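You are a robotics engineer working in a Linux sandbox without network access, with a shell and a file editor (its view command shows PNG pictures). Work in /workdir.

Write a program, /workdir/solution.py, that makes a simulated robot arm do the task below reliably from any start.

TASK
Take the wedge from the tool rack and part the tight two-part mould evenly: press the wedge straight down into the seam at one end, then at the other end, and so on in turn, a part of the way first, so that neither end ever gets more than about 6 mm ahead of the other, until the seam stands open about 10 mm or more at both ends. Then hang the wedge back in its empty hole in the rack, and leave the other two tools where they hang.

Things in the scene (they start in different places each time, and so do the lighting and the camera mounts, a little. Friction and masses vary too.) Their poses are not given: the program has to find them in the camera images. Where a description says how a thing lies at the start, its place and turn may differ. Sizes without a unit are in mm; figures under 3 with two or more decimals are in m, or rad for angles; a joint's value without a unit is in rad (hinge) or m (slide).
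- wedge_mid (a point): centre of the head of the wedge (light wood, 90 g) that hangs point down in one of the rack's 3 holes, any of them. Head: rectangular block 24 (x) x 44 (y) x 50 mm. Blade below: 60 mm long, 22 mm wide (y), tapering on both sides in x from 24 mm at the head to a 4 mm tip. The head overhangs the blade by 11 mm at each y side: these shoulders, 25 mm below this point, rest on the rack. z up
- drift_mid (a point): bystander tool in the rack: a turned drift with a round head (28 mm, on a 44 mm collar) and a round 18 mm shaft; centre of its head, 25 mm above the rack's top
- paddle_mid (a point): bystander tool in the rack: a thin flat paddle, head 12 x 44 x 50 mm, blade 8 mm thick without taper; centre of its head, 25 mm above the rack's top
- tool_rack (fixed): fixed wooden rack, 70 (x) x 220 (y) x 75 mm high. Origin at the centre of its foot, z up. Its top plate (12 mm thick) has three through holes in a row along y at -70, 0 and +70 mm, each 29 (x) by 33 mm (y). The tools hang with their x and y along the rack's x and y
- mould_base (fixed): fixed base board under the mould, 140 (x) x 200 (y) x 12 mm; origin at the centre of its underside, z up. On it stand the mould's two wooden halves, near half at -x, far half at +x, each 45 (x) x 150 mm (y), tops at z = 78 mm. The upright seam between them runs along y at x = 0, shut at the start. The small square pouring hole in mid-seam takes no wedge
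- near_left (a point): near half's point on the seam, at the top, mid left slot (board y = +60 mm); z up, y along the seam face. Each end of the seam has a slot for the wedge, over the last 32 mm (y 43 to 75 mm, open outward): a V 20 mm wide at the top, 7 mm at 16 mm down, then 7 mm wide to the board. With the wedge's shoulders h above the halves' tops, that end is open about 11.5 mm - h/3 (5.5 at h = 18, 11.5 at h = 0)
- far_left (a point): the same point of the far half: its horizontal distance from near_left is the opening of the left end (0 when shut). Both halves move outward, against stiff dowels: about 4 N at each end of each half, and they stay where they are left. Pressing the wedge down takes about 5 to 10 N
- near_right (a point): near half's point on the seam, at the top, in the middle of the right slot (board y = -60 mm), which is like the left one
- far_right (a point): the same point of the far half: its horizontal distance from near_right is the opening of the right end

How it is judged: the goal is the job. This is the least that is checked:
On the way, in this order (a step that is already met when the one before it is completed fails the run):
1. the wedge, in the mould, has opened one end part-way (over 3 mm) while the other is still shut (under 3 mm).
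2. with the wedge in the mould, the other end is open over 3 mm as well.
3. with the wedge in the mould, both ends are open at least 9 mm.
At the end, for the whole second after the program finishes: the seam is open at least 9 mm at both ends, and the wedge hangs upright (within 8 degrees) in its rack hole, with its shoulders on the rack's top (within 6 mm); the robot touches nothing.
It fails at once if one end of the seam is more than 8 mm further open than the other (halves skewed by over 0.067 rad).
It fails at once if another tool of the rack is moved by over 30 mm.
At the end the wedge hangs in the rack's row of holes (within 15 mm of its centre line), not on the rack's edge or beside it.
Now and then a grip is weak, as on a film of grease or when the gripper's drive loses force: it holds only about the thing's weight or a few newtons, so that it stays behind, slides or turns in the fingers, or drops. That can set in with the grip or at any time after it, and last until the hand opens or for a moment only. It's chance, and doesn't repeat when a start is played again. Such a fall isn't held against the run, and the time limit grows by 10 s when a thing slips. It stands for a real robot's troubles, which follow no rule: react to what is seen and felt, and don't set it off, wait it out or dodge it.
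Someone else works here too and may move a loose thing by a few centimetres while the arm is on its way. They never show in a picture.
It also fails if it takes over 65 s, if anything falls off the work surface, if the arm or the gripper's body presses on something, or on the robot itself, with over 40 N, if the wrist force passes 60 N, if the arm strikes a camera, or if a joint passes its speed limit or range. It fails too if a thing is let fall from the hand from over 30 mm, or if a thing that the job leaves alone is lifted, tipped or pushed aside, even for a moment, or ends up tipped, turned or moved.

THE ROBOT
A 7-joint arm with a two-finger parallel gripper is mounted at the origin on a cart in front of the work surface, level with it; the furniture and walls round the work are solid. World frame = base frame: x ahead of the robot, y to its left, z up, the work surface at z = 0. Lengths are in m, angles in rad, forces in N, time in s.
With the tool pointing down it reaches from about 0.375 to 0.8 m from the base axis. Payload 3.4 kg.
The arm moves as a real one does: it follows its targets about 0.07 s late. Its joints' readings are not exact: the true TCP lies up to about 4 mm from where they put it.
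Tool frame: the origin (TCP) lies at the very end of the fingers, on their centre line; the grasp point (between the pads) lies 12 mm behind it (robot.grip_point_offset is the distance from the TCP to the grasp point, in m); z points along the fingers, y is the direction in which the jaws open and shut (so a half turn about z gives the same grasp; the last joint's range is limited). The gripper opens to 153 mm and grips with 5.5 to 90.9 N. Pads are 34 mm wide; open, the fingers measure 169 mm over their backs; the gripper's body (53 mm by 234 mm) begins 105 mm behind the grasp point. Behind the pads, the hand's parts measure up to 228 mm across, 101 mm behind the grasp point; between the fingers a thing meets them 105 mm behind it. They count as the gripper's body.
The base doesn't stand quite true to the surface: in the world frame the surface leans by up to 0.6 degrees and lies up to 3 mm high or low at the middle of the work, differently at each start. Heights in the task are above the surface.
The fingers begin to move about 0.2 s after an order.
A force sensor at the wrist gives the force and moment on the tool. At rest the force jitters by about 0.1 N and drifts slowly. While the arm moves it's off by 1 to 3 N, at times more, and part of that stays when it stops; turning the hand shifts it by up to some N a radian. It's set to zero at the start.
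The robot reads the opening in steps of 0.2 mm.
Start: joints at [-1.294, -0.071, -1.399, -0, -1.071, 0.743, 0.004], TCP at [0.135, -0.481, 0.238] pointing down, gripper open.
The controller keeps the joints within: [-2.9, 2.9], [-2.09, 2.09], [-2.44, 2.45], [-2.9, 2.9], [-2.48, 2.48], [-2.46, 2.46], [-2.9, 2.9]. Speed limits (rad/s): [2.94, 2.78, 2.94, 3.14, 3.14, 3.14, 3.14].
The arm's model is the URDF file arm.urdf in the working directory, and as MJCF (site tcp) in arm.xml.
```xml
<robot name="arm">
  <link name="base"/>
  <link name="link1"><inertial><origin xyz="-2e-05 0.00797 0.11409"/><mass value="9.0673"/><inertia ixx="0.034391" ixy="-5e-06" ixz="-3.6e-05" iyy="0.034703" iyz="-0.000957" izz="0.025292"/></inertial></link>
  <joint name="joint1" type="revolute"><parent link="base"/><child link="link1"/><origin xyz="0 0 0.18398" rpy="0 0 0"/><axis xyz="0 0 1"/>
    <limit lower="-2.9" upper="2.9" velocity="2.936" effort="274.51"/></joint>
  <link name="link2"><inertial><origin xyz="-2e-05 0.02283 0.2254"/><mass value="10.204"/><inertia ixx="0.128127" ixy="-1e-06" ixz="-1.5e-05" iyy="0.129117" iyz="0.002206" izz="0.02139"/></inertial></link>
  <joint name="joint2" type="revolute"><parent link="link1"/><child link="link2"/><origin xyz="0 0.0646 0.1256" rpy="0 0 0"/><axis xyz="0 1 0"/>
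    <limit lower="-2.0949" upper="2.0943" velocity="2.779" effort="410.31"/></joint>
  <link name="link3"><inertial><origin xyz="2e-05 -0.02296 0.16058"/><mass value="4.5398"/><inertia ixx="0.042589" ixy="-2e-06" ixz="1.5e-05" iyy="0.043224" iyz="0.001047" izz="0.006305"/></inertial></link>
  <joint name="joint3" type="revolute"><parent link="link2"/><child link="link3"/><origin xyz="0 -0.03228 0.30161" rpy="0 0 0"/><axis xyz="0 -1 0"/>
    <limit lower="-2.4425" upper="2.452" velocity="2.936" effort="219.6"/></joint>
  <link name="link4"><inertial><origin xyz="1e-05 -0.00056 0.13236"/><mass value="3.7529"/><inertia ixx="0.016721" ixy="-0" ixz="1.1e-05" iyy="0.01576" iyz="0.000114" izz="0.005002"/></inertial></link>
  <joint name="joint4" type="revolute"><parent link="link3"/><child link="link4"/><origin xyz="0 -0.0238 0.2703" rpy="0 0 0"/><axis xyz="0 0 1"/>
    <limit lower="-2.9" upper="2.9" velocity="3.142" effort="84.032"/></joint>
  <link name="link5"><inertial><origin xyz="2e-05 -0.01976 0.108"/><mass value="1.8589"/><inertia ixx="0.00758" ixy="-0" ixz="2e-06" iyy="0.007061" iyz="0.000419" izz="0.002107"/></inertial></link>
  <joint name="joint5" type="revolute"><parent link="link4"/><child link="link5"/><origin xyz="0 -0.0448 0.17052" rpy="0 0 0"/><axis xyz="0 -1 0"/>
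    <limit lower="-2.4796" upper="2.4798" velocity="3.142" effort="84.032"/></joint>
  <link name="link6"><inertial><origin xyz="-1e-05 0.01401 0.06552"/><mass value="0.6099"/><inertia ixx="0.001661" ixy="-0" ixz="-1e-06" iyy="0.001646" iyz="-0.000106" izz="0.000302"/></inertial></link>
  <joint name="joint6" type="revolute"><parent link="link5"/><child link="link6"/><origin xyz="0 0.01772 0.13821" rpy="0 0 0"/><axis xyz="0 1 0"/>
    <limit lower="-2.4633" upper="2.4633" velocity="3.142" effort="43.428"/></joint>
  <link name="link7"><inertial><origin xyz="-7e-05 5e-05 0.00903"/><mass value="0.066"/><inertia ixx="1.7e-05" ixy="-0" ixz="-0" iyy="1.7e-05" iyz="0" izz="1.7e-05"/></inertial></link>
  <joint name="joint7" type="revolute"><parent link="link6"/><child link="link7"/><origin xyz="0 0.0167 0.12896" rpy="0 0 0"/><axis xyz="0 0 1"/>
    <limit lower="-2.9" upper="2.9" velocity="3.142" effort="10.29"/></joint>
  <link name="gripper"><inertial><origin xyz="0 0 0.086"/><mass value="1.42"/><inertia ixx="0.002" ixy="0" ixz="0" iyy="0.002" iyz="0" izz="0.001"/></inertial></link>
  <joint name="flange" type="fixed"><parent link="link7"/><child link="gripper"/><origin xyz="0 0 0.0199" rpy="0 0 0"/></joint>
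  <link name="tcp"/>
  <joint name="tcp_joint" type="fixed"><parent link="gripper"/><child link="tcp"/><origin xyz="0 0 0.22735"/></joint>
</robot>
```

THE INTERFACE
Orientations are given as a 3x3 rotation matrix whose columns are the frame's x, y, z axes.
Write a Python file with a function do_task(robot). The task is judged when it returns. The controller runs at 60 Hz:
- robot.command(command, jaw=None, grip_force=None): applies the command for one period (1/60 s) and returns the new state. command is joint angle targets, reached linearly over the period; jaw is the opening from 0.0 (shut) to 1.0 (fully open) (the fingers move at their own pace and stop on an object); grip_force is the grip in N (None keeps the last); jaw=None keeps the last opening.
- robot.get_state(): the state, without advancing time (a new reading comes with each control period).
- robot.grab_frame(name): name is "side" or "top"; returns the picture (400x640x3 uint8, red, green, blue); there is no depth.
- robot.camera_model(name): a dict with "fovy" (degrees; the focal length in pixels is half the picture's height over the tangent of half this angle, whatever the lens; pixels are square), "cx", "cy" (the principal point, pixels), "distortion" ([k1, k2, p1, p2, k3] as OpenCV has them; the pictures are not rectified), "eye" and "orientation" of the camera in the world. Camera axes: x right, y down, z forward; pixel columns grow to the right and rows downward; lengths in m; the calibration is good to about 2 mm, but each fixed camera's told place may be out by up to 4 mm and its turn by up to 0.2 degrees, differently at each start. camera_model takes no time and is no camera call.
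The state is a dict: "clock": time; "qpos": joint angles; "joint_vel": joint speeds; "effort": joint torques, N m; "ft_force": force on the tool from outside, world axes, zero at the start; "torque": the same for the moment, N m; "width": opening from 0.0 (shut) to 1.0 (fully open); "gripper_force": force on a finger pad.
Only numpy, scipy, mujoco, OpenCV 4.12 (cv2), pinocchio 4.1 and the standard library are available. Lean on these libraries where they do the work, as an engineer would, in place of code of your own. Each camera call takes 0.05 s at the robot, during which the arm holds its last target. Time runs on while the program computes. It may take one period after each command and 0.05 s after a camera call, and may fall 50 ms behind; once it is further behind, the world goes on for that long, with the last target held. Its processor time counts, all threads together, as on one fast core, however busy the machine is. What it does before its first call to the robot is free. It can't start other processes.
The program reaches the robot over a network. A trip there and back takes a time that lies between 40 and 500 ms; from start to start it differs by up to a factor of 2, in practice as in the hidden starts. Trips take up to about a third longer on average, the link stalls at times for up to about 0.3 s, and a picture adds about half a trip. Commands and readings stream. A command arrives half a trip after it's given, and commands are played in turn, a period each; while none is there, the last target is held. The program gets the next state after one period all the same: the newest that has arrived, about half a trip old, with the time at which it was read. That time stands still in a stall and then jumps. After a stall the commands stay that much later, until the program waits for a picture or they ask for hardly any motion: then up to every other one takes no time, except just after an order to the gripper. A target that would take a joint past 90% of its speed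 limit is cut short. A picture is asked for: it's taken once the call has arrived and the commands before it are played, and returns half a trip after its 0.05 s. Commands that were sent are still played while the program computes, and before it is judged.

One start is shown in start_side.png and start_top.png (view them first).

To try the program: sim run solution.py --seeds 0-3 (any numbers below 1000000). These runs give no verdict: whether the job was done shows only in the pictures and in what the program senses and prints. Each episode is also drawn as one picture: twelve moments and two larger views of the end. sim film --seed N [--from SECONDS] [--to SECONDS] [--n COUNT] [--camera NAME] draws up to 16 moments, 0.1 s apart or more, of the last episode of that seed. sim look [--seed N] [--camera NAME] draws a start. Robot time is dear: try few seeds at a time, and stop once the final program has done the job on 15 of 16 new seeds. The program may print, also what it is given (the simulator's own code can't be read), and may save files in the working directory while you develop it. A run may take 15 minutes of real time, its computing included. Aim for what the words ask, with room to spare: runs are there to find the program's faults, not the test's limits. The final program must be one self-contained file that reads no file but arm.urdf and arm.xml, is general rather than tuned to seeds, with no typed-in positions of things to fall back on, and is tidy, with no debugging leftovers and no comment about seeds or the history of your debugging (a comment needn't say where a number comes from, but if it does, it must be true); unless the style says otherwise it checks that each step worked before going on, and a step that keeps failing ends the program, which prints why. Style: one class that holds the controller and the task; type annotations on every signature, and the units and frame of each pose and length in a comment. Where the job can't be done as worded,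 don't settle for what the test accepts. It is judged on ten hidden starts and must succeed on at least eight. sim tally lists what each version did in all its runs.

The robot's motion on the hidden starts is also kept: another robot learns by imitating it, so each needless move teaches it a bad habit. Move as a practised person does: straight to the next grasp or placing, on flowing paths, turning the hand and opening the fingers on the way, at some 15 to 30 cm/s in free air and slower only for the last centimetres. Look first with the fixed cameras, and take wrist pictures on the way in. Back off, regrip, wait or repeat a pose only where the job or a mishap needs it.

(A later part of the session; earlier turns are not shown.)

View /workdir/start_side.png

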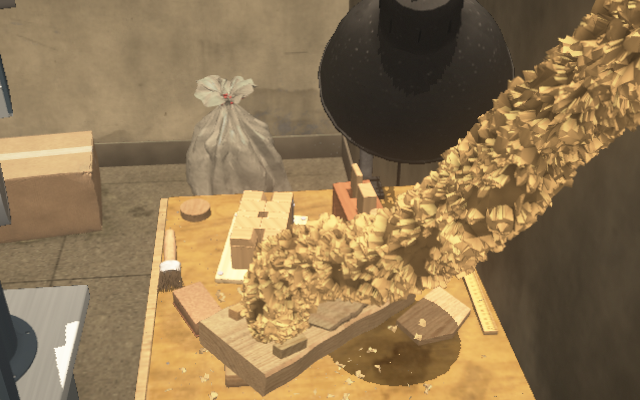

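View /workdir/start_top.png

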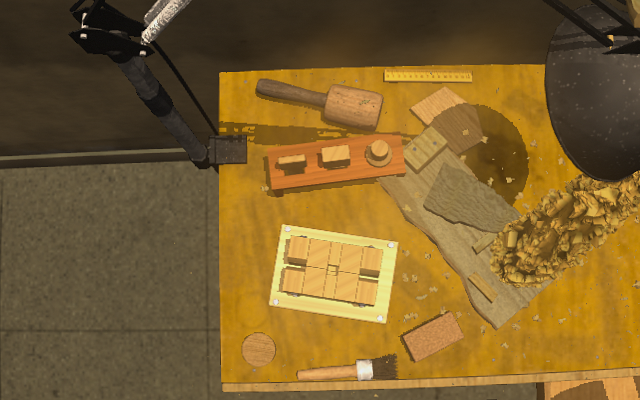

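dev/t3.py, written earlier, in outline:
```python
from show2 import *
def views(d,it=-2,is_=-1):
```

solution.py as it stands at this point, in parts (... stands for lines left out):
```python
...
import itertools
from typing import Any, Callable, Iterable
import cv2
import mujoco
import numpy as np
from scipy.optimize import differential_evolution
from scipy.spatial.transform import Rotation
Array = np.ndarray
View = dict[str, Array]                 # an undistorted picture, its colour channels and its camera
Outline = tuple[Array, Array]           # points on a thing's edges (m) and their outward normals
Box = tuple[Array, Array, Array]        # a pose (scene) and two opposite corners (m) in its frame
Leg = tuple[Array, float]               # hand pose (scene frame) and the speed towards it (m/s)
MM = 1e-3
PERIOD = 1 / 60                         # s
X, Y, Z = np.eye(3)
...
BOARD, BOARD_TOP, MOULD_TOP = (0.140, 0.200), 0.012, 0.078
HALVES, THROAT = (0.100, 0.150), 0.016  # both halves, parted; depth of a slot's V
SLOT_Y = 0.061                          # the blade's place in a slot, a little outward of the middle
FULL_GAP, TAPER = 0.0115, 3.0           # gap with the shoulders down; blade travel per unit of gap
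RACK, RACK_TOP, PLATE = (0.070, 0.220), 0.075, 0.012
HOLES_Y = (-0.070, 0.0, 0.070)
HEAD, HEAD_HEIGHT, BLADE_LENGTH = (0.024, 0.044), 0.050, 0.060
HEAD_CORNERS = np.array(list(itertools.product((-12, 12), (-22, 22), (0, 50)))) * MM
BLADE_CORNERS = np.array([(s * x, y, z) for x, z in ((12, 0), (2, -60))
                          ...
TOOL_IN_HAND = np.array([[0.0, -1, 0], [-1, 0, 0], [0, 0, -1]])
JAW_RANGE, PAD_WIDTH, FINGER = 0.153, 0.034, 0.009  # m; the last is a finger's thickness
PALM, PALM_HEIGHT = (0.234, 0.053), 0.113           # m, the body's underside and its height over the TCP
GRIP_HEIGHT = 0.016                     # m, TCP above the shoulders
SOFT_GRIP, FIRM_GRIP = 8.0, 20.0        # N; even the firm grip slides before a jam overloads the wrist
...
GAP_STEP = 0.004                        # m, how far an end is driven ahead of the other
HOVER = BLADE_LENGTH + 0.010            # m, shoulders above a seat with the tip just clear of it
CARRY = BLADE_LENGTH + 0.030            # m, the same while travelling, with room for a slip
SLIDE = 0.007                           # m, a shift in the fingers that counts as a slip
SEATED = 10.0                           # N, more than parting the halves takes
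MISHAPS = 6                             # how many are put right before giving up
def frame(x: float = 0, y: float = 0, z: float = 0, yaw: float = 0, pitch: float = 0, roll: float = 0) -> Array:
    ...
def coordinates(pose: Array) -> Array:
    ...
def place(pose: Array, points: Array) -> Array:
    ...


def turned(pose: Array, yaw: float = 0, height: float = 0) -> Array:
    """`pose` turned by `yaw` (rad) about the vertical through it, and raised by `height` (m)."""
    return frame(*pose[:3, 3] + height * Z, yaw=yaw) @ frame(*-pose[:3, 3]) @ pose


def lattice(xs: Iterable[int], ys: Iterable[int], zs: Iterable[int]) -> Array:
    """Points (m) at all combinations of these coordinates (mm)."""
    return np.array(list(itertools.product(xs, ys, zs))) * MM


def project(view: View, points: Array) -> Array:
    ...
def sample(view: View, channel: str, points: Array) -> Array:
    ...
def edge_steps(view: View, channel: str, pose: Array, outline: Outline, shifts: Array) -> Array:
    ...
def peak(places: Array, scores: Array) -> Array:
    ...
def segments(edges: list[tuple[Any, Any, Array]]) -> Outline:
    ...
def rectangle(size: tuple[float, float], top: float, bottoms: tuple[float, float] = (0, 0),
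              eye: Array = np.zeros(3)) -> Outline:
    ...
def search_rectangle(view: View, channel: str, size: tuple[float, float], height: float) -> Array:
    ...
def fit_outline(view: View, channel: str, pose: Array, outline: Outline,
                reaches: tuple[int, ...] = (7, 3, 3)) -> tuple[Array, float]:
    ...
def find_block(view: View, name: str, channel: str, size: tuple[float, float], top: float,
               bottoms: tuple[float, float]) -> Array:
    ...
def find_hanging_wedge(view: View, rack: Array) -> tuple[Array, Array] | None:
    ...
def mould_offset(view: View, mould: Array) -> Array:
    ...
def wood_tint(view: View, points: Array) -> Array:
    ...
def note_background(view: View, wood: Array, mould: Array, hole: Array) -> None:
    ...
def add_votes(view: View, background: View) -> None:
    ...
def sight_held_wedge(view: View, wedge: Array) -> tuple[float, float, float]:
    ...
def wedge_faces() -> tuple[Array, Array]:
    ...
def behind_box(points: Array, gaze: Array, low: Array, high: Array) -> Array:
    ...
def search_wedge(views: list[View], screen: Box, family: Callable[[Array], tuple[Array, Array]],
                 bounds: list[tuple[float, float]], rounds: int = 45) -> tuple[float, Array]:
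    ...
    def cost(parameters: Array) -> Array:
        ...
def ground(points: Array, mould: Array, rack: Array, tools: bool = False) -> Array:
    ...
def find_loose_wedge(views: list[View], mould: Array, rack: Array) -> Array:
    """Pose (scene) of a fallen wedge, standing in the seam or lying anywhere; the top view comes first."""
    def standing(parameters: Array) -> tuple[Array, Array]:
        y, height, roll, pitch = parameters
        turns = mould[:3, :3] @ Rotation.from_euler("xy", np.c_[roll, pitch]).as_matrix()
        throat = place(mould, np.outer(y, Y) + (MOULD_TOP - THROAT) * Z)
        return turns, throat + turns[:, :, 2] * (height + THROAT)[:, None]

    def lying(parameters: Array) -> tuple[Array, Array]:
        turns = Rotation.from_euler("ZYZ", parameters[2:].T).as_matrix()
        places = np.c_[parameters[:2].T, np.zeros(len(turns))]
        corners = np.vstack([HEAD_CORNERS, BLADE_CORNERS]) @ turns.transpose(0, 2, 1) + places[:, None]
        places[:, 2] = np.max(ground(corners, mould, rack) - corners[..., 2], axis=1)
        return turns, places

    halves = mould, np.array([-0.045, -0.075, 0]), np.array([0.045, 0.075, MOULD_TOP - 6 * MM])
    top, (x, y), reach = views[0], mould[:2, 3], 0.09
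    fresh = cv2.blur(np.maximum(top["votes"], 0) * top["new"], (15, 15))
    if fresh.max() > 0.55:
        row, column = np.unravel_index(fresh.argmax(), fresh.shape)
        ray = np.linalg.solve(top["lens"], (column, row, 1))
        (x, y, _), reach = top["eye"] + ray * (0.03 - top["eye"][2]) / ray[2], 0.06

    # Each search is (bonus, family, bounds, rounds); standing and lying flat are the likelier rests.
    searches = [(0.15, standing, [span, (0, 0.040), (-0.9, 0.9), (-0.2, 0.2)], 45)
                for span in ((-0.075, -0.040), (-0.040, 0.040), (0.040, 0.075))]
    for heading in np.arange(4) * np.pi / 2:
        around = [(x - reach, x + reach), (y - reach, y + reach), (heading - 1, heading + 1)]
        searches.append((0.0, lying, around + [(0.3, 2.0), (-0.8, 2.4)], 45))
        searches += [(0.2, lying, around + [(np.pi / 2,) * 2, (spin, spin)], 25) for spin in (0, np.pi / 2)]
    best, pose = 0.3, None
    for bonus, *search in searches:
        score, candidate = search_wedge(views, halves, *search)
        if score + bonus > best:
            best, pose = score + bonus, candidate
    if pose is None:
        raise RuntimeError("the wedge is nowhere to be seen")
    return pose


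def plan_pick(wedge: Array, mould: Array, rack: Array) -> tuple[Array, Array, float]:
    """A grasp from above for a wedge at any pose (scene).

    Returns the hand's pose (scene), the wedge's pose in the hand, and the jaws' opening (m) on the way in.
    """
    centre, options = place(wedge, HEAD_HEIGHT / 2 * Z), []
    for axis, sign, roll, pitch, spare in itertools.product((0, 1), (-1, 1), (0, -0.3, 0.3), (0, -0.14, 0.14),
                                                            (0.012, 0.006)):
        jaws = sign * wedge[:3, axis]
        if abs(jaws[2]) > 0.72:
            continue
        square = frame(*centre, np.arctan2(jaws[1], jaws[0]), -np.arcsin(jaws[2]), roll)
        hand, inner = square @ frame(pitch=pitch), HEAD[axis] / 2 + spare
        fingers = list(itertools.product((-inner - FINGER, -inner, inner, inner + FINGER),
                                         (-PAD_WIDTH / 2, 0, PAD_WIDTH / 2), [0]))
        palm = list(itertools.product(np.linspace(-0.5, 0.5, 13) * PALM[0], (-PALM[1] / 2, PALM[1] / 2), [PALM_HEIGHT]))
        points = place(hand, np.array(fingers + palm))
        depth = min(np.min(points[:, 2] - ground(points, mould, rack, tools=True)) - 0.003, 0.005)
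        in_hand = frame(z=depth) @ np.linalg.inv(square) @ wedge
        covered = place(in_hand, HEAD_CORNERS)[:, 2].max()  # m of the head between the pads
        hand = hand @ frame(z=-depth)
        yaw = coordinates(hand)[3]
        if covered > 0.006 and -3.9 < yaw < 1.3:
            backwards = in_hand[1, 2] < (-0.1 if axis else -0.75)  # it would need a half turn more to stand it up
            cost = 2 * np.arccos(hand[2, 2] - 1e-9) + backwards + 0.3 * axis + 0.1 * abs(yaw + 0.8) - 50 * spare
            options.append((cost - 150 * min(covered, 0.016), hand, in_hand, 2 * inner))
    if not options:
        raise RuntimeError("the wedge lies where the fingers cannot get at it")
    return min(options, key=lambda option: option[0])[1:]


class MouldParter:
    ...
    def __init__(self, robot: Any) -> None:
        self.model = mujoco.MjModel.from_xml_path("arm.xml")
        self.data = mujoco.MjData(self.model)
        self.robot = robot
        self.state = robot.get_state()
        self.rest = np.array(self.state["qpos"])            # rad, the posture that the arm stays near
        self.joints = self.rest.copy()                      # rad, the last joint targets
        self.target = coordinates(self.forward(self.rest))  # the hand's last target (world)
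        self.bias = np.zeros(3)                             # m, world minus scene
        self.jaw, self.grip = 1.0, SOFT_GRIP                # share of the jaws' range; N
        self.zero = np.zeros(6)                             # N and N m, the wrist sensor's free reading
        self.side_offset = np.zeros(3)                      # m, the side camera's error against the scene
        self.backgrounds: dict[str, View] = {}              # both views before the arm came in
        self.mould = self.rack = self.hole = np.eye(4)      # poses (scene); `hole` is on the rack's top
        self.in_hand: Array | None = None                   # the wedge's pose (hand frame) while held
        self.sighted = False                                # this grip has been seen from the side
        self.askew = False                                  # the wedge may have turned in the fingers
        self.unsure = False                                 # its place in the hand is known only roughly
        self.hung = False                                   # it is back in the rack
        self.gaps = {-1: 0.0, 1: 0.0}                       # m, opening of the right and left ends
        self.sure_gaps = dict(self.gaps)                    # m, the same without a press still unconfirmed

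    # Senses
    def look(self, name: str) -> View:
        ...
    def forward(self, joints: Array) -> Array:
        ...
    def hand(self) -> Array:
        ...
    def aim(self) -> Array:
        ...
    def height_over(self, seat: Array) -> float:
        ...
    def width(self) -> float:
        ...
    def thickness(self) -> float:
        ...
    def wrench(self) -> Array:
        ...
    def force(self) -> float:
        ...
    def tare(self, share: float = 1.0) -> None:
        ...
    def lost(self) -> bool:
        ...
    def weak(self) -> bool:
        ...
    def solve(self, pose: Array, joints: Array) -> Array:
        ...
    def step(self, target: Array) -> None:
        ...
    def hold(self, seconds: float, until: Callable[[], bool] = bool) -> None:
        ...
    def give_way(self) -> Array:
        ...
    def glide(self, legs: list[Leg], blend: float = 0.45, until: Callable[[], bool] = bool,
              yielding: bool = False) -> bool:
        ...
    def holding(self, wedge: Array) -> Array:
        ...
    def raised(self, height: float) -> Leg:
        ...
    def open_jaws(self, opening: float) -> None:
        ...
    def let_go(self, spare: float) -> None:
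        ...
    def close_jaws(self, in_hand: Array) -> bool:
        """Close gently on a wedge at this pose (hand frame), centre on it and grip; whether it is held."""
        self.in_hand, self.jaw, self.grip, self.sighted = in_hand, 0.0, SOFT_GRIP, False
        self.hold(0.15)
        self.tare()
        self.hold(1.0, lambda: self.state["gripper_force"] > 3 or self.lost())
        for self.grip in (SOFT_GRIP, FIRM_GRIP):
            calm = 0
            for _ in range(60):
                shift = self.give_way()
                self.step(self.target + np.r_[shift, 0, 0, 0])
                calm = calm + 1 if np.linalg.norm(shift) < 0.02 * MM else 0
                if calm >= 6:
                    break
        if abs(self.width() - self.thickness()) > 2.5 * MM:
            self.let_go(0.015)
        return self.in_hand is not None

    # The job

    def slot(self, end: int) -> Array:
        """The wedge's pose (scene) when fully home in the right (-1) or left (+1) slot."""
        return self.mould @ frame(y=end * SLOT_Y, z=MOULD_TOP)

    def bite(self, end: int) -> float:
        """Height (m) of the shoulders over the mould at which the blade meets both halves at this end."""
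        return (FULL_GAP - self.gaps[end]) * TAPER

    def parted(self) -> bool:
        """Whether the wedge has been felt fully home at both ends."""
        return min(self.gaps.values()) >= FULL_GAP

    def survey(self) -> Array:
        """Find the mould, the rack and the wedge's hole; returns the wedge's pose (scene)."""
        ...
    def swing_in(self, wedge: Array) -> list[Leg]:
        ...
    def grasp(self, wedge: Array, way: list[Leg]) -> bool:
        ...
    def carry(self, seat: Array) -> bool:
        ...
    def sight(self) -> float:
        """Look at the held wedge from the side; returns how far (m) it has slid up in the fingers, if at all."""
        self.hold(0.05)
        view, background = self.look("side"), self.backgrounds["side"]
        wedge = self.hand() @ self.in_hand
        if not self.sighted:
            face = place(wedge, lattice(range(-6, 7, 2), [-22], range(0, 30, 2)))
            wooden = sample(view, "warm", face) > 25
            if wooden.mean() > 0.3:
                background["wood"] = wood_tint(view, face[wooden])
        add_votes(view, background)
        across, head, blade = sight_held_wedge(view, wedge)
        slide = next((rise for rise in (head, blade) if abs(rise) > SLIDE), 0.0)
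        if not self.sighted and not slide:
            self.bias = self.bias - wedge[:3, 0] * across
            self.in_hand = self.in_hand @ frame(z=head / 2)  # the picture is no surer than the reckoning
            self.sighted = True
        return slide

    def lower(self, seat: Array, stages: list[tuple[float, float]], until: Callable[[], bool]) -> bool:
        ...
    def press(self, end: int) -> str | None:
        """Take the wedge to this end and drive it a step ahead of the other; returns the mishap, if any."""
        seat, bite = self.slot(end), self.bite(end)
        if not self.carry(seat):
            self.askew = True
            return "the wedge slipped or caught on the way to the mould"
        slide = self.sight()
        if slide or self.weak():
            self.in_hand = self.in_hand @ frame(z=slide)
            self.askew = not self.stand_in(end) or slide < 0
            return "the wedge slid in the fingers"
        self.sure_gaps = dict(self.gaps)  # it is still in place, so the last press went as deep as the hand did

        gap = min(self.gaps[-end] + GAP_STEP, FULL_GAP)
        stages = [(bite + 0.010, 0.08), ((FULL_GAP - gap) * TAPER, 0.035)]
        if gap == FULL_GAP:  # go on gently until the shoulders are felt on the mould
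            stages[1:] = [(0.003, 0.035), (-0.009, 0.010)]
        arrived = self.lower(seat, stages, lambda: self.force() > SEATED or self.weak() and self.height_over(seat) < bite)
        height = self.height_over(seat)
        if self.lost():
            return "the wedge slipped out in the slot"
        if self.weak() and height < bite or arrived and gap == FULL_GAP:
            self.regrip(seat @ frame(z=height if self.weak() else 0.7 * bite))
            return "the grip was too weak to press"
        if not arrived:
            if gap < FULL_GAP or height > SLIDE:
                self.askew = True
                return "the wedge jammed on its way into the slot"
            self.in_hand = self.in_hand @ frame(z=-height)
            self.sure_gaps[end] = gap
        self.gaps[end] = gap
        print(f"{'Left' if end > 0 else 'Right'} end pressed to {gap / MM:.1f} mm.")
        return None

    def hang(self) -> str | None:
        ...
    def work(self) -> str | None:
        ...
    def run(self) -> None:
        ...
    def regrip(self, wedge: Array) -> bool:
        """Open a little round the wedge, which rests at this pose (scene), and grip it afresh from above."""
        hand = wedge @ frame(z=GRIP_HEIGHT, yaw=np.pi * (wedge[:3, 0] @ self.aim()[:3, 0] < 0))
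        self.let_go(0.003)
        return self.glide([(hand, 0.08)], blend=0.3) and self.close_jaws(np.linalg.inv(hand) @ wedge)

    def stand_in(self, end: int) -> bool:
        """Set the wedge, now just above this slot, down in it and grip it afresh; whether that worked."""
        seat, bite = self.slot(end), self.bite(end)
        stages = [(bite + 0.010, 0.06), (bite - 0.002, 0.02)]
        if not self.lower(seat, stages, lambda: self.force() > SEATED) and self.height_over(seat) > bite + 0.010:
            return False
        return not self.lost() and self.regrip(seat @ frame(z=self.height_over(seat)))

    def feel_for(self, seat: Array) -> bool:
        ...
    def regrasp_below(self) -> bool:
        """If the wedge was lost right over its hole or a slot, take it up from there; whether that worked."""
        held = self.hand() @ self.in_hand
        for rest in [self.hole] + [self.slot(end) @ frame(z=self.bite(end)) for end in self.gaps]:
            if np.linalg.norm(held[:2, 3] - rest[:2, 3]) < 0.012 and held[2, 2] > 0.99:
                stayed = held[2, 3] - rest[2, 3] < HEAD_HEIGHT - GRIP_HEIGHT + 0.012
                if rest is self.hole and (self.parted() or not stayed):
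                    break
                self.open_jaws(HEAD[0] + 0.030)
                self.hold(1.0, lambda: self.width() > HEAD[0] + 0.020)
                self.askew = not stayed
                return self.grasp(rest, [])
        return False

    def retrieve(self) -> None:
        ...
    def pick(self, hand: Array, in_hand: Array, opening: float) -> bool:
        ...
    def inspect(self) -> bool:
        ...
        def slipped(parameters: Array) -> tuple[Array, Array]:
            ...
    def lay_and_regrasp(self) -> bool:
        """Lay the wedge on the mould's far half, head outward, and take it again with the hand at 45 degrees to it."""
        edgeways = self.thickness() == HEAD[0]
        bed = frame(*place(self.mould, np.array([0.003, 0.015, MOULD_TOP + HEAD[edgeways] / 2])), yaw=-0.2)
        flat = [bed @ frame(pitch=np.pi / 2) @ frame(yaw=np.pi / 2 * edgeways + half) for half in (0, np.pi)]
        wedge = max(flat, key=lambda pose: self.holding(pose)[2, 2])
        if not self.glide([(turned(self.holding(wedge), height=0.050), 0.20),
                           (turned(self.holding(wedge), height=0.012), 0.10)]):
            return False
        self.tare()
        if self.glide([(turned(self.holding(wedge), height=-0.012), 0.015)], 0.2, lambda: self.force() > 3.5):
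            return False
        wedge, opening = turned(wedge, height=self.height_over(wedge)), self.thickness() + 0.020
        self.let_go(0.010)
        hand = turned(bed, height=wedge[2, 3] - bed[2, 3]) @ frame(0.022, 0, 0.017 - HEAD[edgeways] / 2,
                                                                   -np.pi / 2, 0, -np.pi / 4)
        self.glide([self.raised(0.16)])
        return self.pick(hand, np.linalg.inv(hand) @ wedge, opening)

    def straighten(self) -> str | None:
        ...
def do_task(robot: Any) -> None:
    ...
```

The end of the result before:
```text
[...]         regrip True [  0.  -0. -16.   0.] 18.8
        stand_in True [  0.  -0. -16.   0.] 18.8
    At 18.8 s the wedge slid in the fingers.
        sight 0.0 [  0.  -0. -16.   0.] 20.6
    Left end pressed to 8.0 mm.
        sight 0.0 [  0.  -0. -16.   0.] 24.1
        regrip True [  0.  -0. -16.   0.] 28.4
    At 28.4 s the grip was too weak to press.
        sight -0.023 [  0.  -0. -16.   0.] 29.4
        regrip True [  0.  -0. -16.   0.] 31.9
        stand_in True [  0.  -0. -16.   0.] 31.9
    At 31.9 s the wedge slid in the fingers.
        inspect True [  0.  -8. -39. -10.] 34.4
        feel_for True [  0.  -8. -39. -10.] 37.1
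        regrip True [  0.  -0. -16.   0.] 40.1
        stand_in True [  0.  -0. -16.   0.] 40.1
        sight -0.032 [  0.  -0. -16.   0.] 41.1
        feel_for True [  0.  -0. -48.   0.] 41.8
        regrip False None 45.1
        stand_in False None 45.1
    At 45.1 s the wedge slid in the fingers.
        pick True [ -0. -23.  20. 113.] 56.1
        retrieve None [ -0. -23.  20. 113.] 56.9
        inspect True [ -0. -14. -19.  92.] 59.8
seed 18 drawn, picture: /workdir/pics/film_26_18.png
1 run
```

```bash
cd /workdir; sed -i 's/,limit=25)/)/' dev/harness_tail.py; sim film --seed 18 --from 24 --to 46 --n 16; cd dev; python - <<'E'
from t3 import *
D=load(4)
for d in D: print(d['log'][-1]['clock'], d['log'][-1]['cmd'], d['log'][-1]['q'], coordinates(d['mould']))
d=D[-1] if D[-1]['log'][-1]['clock']>64 else None
cv2.imwrite('m.png',np.vstack([curves(D[-1],14,33),curves(D[-1],33,47)]))
E
```

View /workdir/dev/m.png

View /workdir/pics/film_26_18.png

```text
picture: /workdir/pics/part_1_18.png
23.675 [0.3  0.46 0.25 0.   0.   0.  ] [ 0.99  0.08 -1.24 -0.   -1.    0.82 -0.58] [0.45 0.21 0.   0.12 0.   0.  ]
63.7333 [0.28 0.47 0.25 0.   0.   0.  ] [ 1.04  0.07 -1.24  0.   -1.    0.82 -0.53] [ 0.42  0.23  0.   -0.13  0.    0.  ]
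20.525 [ 0.32  0.63  0.17 -3.33  0.    0.  ] [ 1.1   0.56 -0.87 -0.   -0.75  0.97  2.86] [ 0.44  0.3   0.   -0.12  0.    0.  ]
52.625 [0.31 0.46 0.25 0.   0.   0.  ] [ 0.98  0.08 -1.24  0.   -1.    0.82 -0.59] [0.45 0.21 0.   0.12 0.   0.  ]
```

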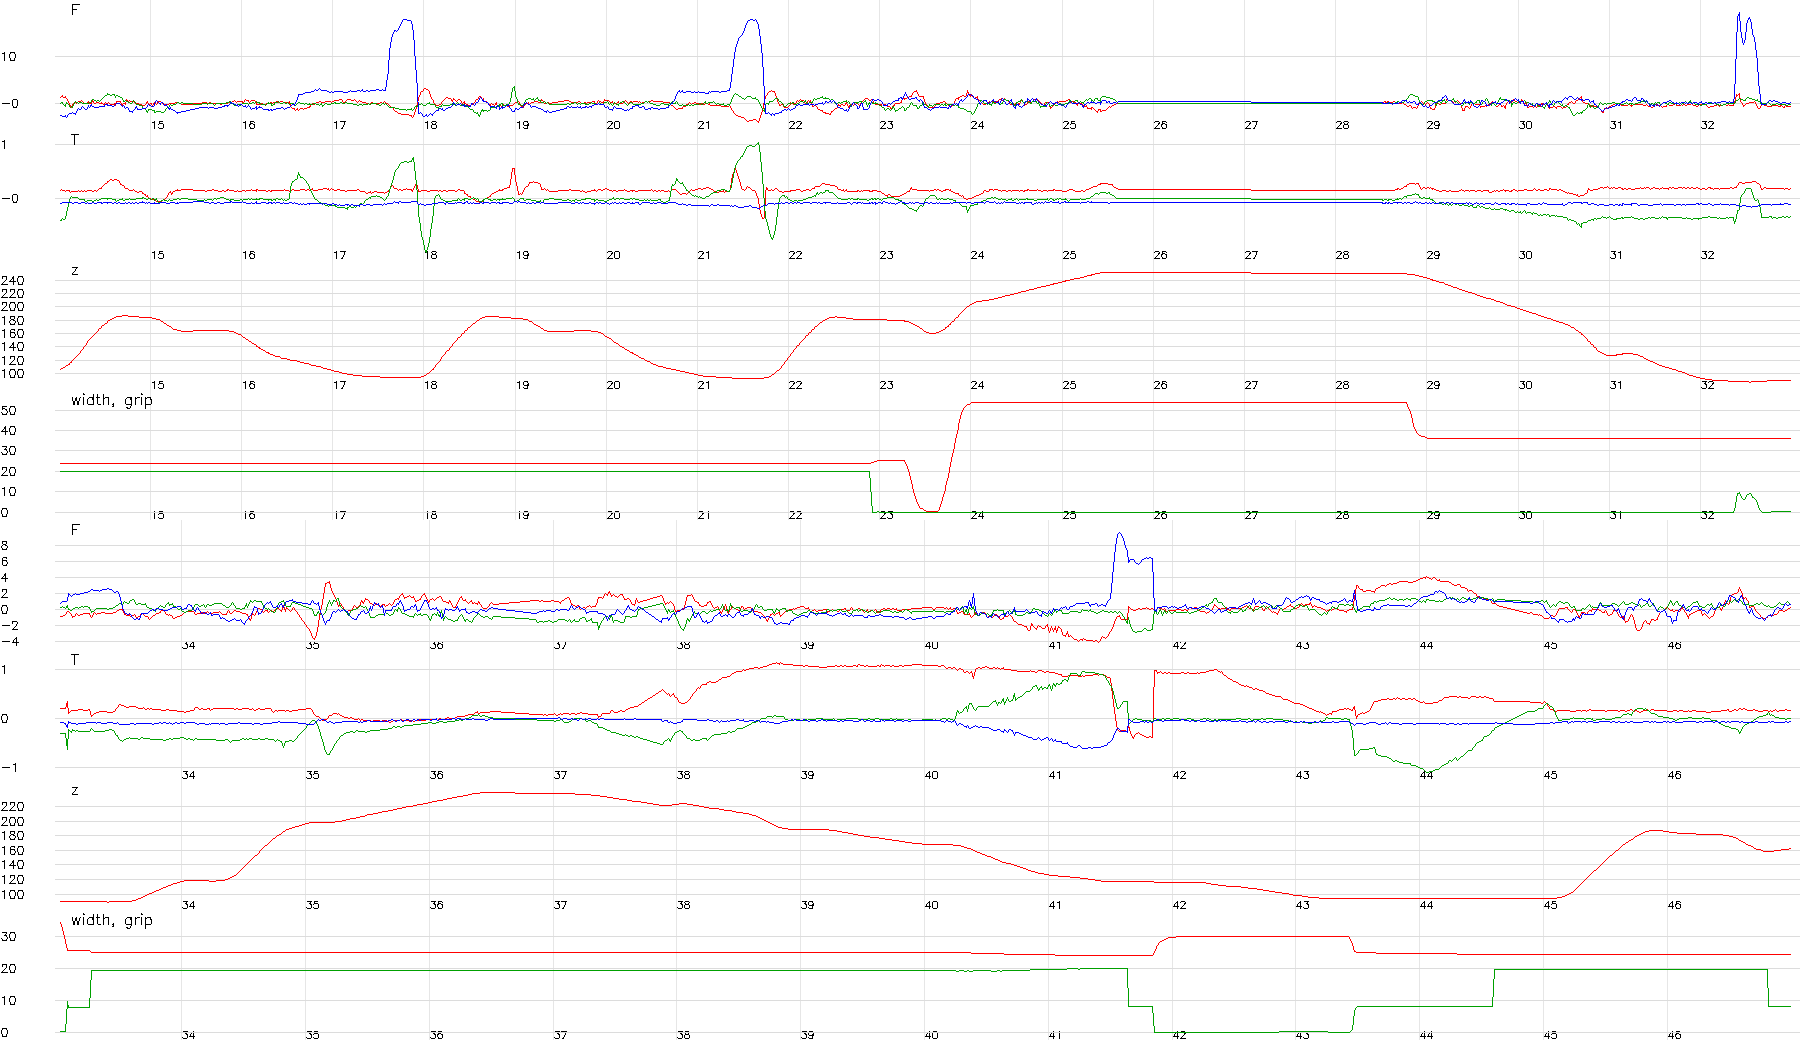

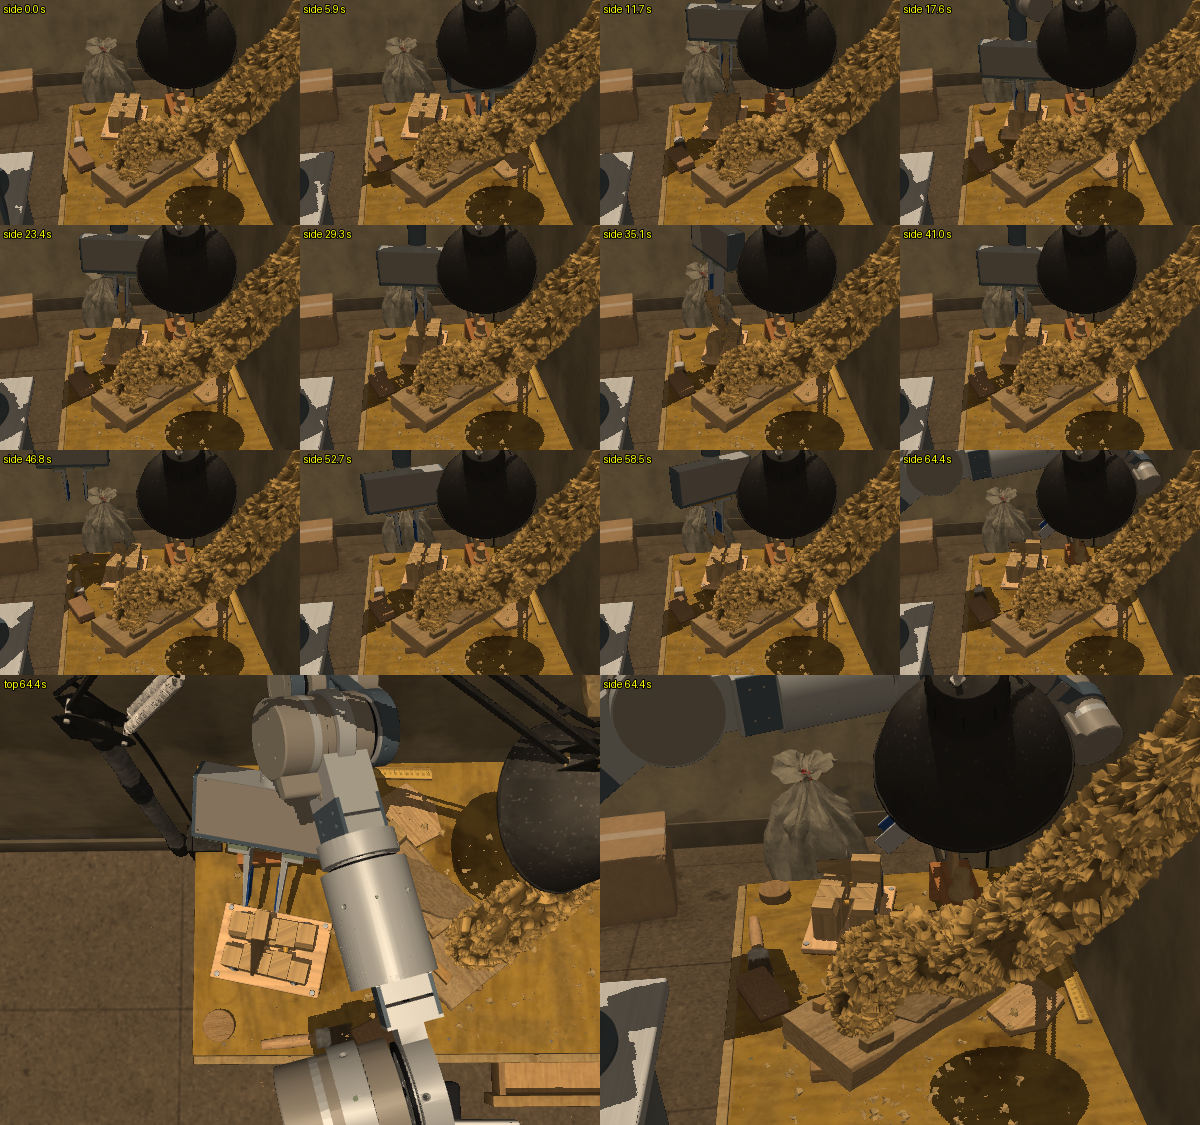

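View /workdir/pics/part_1_18.png

```bash
cd /workdir; sim film --seed 18 --from 26.6 --to 29.4 --n 4; ls -t pics | head -1; python -c "
import cv2,glob,os
f=max(glob.glob('pics/part*'),key=os.path.getmtime); im=cv2.imread(f); print(im.shape)"
```

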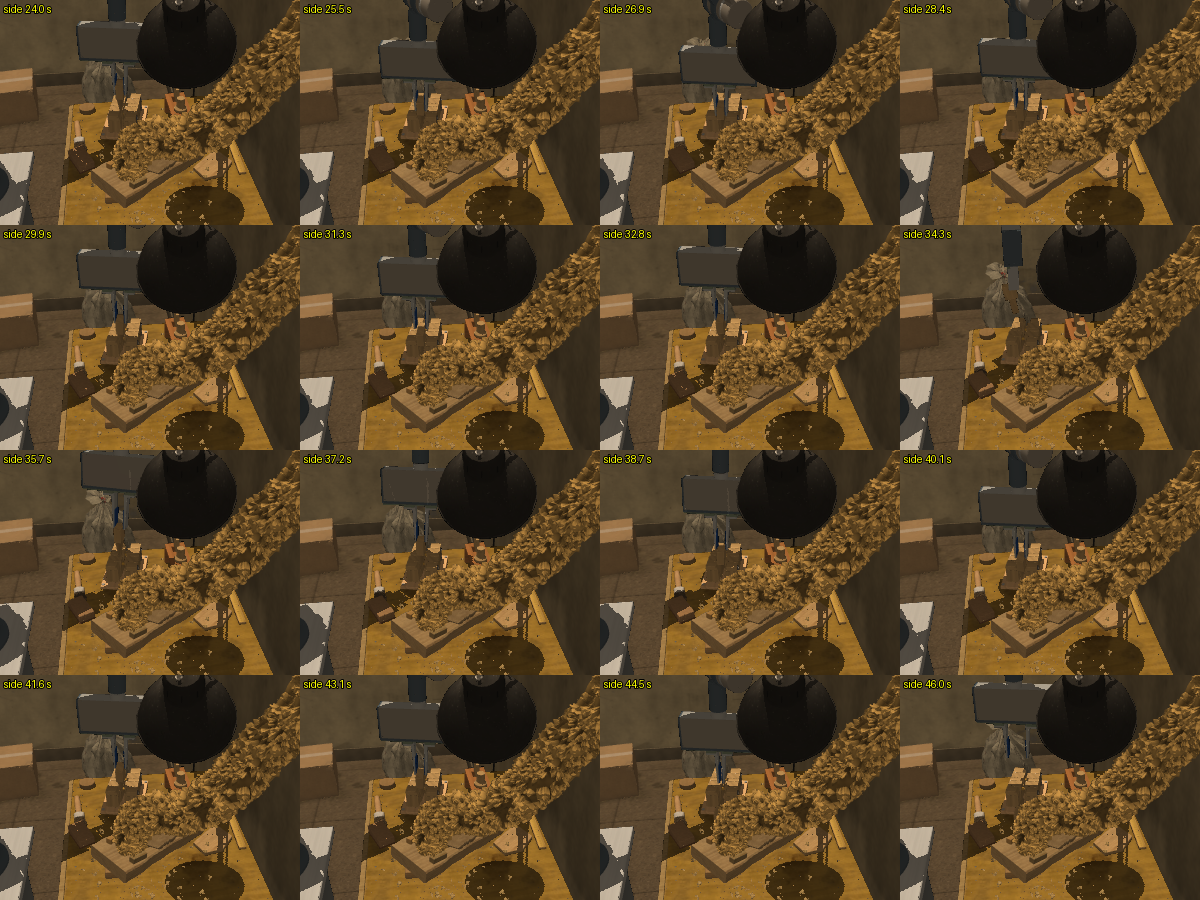

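```text
picture: /workdir/pics/part_2_18.png
part_2_18.png
(900, 1200, 3)
```

```bash
cd /workdir; python - <<'E'
s=open('solution.py').read()
def rep(a,b):
    global s
    assert s.count(a)==1,(a,s.count(a)); s=s.replace(a,b)
rep('''    top, (x, y), reach = views[0], mould[:2, 3], 0.09
    fresh = cv2.blur(np.maximum(top["votes"], 0) * top["new"], (15, 15))
    if fresh.max() > 0.55:
        row, column = np.unravel_index(fresh.argmax(), fresh.shape)
        ray = np.linalg.solve(top["lens"], (column, row, 1))
        (x, y, _), reach = top["eye"] + ray * (0.03 - top["eye"][2]) / ray[2], 0.06
''','''    top, spots = views[0], lattice(range(-240, 241, 4), range(-240, 241, 4), [30])
    spots = spots[np.linalg.norm(spots, axis=1) < 0.24] + (mould[:3, 3] + rack[:3, 3]) / 2
    top["fresh"] = cv2.blur(np.maximum(top["votes"], 0) * top["new"], (15, 15))
    fresh = sample(top, "fresh", spots)
    (x, y, _), reach = (spots[fresh.argmax()], 0.06) if fresh.max() > 0.55 else (mould[:3, 3], 0.09)
''')
rep('''        yaw = coordinates(hand)[3]
        if covered > 0.006 and -3.9 < yaw < 1.3:
            backwards = in_hand[1, 2] < (-0.1 if axis else -0.75)  # it would need a half turn more to stand it up
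            cost = 2 * np.arccos(hand[2, 2] - 1e-9) + backwards + 0.3 * axis + 0.1 * abs(yaw + 0.8) - 50 * spare
''','''        yaw = coordinates(hand)[3]
        last_joint = np.arctan2(centre[1], centre[0]) - yaw - np.pi / 2
        if covered > 0.006 and abs(last_joint) < 2.6:
            backwards = axis and -0.75 < in_hand[1, 2] < -0.1  # hanging it up would lean the hand outward
            cost = 2 * np.arccos(hand[2, 2] - 1e-9) + backwards + 0.3 * axis + 0.1 * abs(yaw + 0.8) - 50 * spare
''')
rep('''        for self.grip in (SOFT_GRIP, FIRM_GRIP):
            calm = 0
            for _ in range(60):
                shift = self.give_way()
                self.step(self.target + np.r_[shift, 0, 0, 0])
                calm = calm + 1 if np.linalg.norm(shift) < 0.02 * MM else 0
                if calm >= 6:
                    break
''','''        for grip in (SOFT_GRIP, FIRM_GRIP):
            self.grip, calm = grip, 0
            for _ in range(45):
                shift = self.give_way()
                self.step(self.target + np.r_[shift, 0, 0, 0])
                calm = calm + 1 if np.linalg.norm(shift) < 0.02 * MM else 0
                if calm >= 6 and not self.weak() or self.lost():
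                    break
''')
rep("self.in_hand, self.jaw, self.grip, self.sighted = in_hand, 0.0, SOFT_GRIP, False","self.in_hand, self.jaw, self.grip = in_hand, 0.0, SOFT_GRIP\n        self.sighted = self.guessed = False")
rep("        self.askew = False                                  #","        self.guessed = False                                # its height on the head was only guessed\n        self.askew = False                                  #")
rep("without a press still unconfirmed\n","without a press still unconfirmed\n        self.most_gaps = dict(self.gaps)                    # m, the same had every press gone as planned\n")
rep('''    def bite(self, end: int) -> float:
        """Height (m) of the shoulders over the mould at which the blade meets both halves at this end."""
        return (FULL_GAP - self.gaps[end]) * TAPER

''','')
rep("def lattice(",'''def shoulder_height(gap: float) -> float:
    """Height (m) of the shoulders over the mould when the blade fills a slot that is `gap` (m) open."""
    return (FULL_GAP - gap) * TAPER


def lattice(''')
rep('''        if not self.sighted and not slide:
''','''        if self.guessed and 0.006 < -self.in_hand[2, 3] - slide < 0.034:  # no slip, and the grip will do
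            self.in_hand, head, slide = self.in_hand @ frame(z=slide), head - slide, 0.0
        if not self.sighted and not slide:
''')
rep("            self.sighted = True\n","            self.sighted, self.guessed = True, False\n")
rep('''        seat, bite = self.slot(end), self.bite(end)
        if not self.carry(seat):''','''        seat, bite = self.slot(end), shoulder_height(self.gaps[end])
        if not self.carry(seat):''')
rep('''        stages = [(bite + 0.010, 0.08), ((FULL_GAP - gap) * TAPER, 0.035)]
''','''        self.most_gaps[end] = max(self.most_gaps[end], gap)
        stages = [(bite + 0.010, 0.08), (shoulder_height(gap), 0.035)]
''')
rep("0.7 * bite","0.6 * bite")
rep('''        return self.glide([(hand, 0.08)], blend=0.3) and self.close_jaws(np.linalg.inv(hand) @ wedge)
''','''        self.guessed = self.glide([(hand, 0.08)], blend=0.3) and self.close_jaws(np.linalg.inv(hand) @ wedge)
        return self.guessed
''')
rep('''        seat, bite = self.slot(end), self.bite(end)
        stages = [(bite + 0.010, 0.06), (bite - 0.002, 0.02)]
        if not self.lower(seat, stages, lambda: self.force() > SEATED) and self.height_over(seat) > bite + 0.010:
''','''        seat, rest = self.slot(end), shoulder_height(self.most_gaps[end])
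        stages = [(rest + 0.008, 0.05), (rest - 0.002, 0.015)]
        if not self.lower(seat, stages, lambda: self.force() > SEATED) and self.height_over(seat) > 0.040:
''')
rep("[self.slot(end) @ frame(z=self.bite(end)) for end in self.gaps]","[self.slot(end) @ frame(z=shoulder_height(gap)) for end, gap in self.most_gaps.items()]")
rep('''                self.askew = not stayed
                return self.grasp(rest, [])
''','''                self.askew = not stayed
                self.guessed = self.grasp(rest, [])
                return self.guessed
''')
rep('''Lay the wedge on the mould's far half, head outward, and take it again with the hand at 45 degrees to it.''','''Lay the wedge on the far half, head to the left, and take it again with the hand at 45 degrees to it.''')
rep('''frame(*place(self.mould, np.array([0.003, 0.015, MOULD_TOP + HEAD[edgeways] / 2])), yaw=-0.2)''','''self.mould @ frame(0.026, -0.005, MOULD_TOP + HEAD[edgeways] / 2, np.pi / 2)''')
open('solution.py','w').write(s)
E
cat > dev/kin.py <<'E'
import sys,os; sys.path.insert(0,'/workdir'); os.chdir('/workdir')
from solution import *
np.set_printoptions(precision=2,suppress=True)
class F:
    q=np.array([-1.294,-0.071,-1.399,0,-1.071,0.743,0.004]); w=.024; rec=[]
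    def get_state(s): return dict(qpos=s.q,width=s.w/.153,ft_force=np.zeros(3),torque=np.zeros(3),gripper_force=20,clock=0)
    def command(s,q,j,g):
        s.q=q; c.forward(q); s.rec.append((q,c.data.xpos[5:8].copy())); return s.get_state()
for mx,my,myaw in ((.41,.17,-.26),(.47,.30,-.26),(.47,.17,.2),(.41,.30,.2)):
 for hy,ryaw in ((.15,.2),(.33,-.2)):
  for edge in (0,1):
   for sign in (1,-1):
    f=F(); c=MouldParter(f); c.mould=frame(mx,my,yaw=myaw); c.hole=frame(.65,hy,.075,ryaw); f.w=HEAD[1-edge]
    c.glide(c.swing_in(c.hole)); show=frame(mx-.03,my,.238,yaw=-np.pi/2); c.glide([(show,.2)]); f.rec=[]
    ih=frame(0,-.025*sign,0,roll=-sign*np.pi/2)@frame(yaw=np.pi/2*(1-edge)); c.in_hand=ih
    g=c.glide; c.glide=lambda l,*a,**k: g(l,*a,**k) and not(l[-1][1]==.015 and len(l)==1)
    c.inspect=lambda:True; c.lower=lambda seat,st,u: g([(c.holding(seat),.1)])
    try: r=c.straighten()
    except RuntimeError as e: r=e
    Q=np.array([x[0] for x in f.rec]); P=np.array([x[1] for x in f.rec]).reshape(-1,3)
    print(mx,my,hy,edge,sign,str(r)[:22],'q',abs(Q).max(0),'x',P[:,0].max().round(2),'y',P[:,1].min().round(2),'r',np.linalg.norm(P[:,:2],axis=1).min().round(2),'lamp',np.linalg.norm(P-[.56,-.12,.47],axis=1).min().round(2),len(Q)/60)
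E
python dev/kin.py
```

```text
0.41 0.17 0.15 0 1 the wedge was set down q [0.8  0.67 2.27 0.44 1.19 1.23 0.91] x 0.56 y 0.01 r 0.27 lamp 0.23 16.416666666666668
0.41 0.17 0.15 0 -1 the wedge was set down q [0.8  0.67 2.27 0.44 1.19 1.33 2.23] x 0.64 y 0.01 r 0.27 lamp 0.23 18.133333333333333
0.41 0.17 0.15 1 1 None q [0.83 0.67 1.88 0.47 1.19 1.23 2.54] x 0.57 y 0.06 r 0.32 lamp 0.27 17.183333333333334
0.41 0.17 0.15 1 -1 None q [0.83 0.67 1.88 0.47 1.19 1.33 2.54] x 0.64 y 0.05 r 0.32 lamp 0.24 18.866666666666667
0.41 0.17 0.33 0 1 the wedge was set down q [1.   0.67 1.78 0.86 1.19 1.23 1.53] x 0.57 y 0.1 r 0.33 lamp 0.31 16.416666666666668
0.41 0.17 0.33 0 -1 the wedge was set down q [1.   0.67 1.78 0.86 1.19 1.33 2.23] x 0.64 y 0.05 r 0.33 lamp 0.24 18.133333333333333
0.41 0.17 0.33 1 1 None q [0.83 0.67 1.88 0.47 1.19 1.23 2.54] x 0.57 y 0.06 r 0.32 lamp 0.27 17.166666666666668
0.41 0.17 0.33 1 -1 None q [0.83 0.67 1.88 0.47 1.19 1.33 2.54] x 0.64 y 0.05 r 0.32 lamp 0.24 18.866666666666667
0.47 0.3 0.15 0 1 the wedge was set down q [0.84 1.11 2.27 0.44 1.03 1.76 0.75] x 0.61 y 0.03 r 0.27 lamp 0.25 16.416666666666668
0.47 0.3 0.15 0 -1 the wedge was set down q [0.84 1.12 2.27 0.44 1.03 1.91 2.39] x 0.7 y 0.03 r 0.27 lamp 0.25 18.116666666666667
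0.47 0.3 0.15 1 1 None q [0.89 1.11 1.61 0.46 1.03 1.76 2.56] x 0.63 y 0.18 r 0.43 lamp 0.35 17.183333333333334
0.47 0.3 0.15 1 -1 None q [0.89 1.12 1.61 0.46 1.03 1.91 2.56] x 0.7 y 0.16 r 0.43 lamp 0.32 18.883333333333333
0.47 0.3 0.33 0 1 the wedge was set down q [1.   1.11 1.78 0.86 1.02 1.76 1.53] x 0.62 y 0.22 r 0.42 lamp 0.39 16.416666666666668
0.47 0.3 0.33 0 -1 the wedge was set down q [1.   1.12 1.78 0.86 1.02 1.91 2.39] x 0.7 y 0.16 r 0.42 lamp 0.32 18.133333333333333
0.47 0.3 0.33 1 1 None q [0.89 1.11 1.61 0.46 1.02 1.76 2.56] x 0.63 y 0.18 r 0.43 lamp 0.35 17.183333333333334
0.47 0.3 0.33 1 -1 None q [0.89 1.12 1.61 0.46 1.02 1.91 2.56] x 0.7 y 0.16 r 0.43 lamp 0.32 18.866666666666667
0.47 0.17 0.15 0 1 the wedge was set down q [0.94 0.61 2.27 0.61 1.11 0.99 1.39] x 0.57 y 0.0 r 0.27 lamp 0.21 16.766666666666666
0.47 0.17 0.15 0 -1 the wedge was set down q [0.94 0.65 2.27 0.61 1.11 1.3  1.75] x 0.64 y 0.0 r 0.27 lamp 0.21 17.783333333333335
0.47 0.17 0.15 1 1 None q [0.94 0.53 1.82 0.65 1.11 1.04 2.23] x 0.58 y 0.06 r 0.34 lamp 0.23 17.533333333333335
0.47 0.17 0.15 1 -1 None q [0.94 0.65 1.82 0.65 1.11 1.3  2.23] x 0.64 y 0.06 r 0.34 lamp 0.23 18.533333333333335
0.47 0.17 0.33 0 1 the wedge was set down q [1.   0.53 1.78 0.86 1.11 1.06 1.53] x 0.58 y 0.1 r 0.38 lamp 0.3 16.783333333333335
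0.47 0.17 0.33 0 -1 the wedge was set down q [1.   0.65 1.78 0.86 1.11 1.3  1.75] x 0.64 y 0.09 r 0.38 lamp 0.27 17.766666666666666
0.47 0.17 0.33 1 1 None q [0.94 0.53 1.82 0.65 1.11 1.04 2.23] x 0.58 y 0.06 r 0.34 lamp 0.23 17.516666666666666
0.47 0.17 0.33 1 -1 None q [0.94 0.65 1.82 0.65 1.11 1.3  2.23] x 0.64 y 0.06 r 0.34 lamp 0.23 18.533333333333335
0.41 0.3 0.15 0 1 the wedge was set down q [1.1  0.73 2.27 0.54 1.09 1.22 1.12] x 0.53 y 0.02 r 0.27 lamp 0.24 16.766666666666666
0.41 0.3 0.15 0 -1 the wedge was set down q [1.1  0.78 2.27 0.54 1.09 1.44 2.02] x 0.59 y 0.02 r 0.27 lamp 0.24 17.766666666666666
0.41 0.3 0.15 1 1 None q [1.1  0.73 1.73 0.57 1.09 1.22 2.37] x 0.52 y 0.18 r 0.36 lamp 0.37 17.516666666666666
0.41 0.3 0.15 1 -1 None q [1.1  0.78 1.73 0.57 1.09 1.44 2.37] x 0.59 y 0.18 r 0.36 lamp 0.37 18.516666666666666
0.41 0.3 0.33 0 1 the wedge was set down q [1.1  0.73 1.78 0.86 1.09 1.22 1.53] x 0.54 y 0.21 r 0.39 lamp 0.41 16.783333333333335
0.41 0.3 0.33 0 -1 the wedge was set down q [1.1  0.78 1.78 0.86 1.09 1.44 2.02] x 0.59 y 0.2 r 0.39 lamp 0.38 17.766666666666666
0.41 0.3 0.33 1 1 None q [1.1  0.73 1.73 0.57 1.09 1.22 2.37] x 0.52 y 0.18 r 0.36 lamp 0.37 17.516666666666666
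0.41 0.3 0.33 1 -1 None q [1.1  0.78 1.73 0.57 1.09 1.44 2.37] x 0.59 y 0.18 r 0.36 lamp 0.37 18.516666666666666
```

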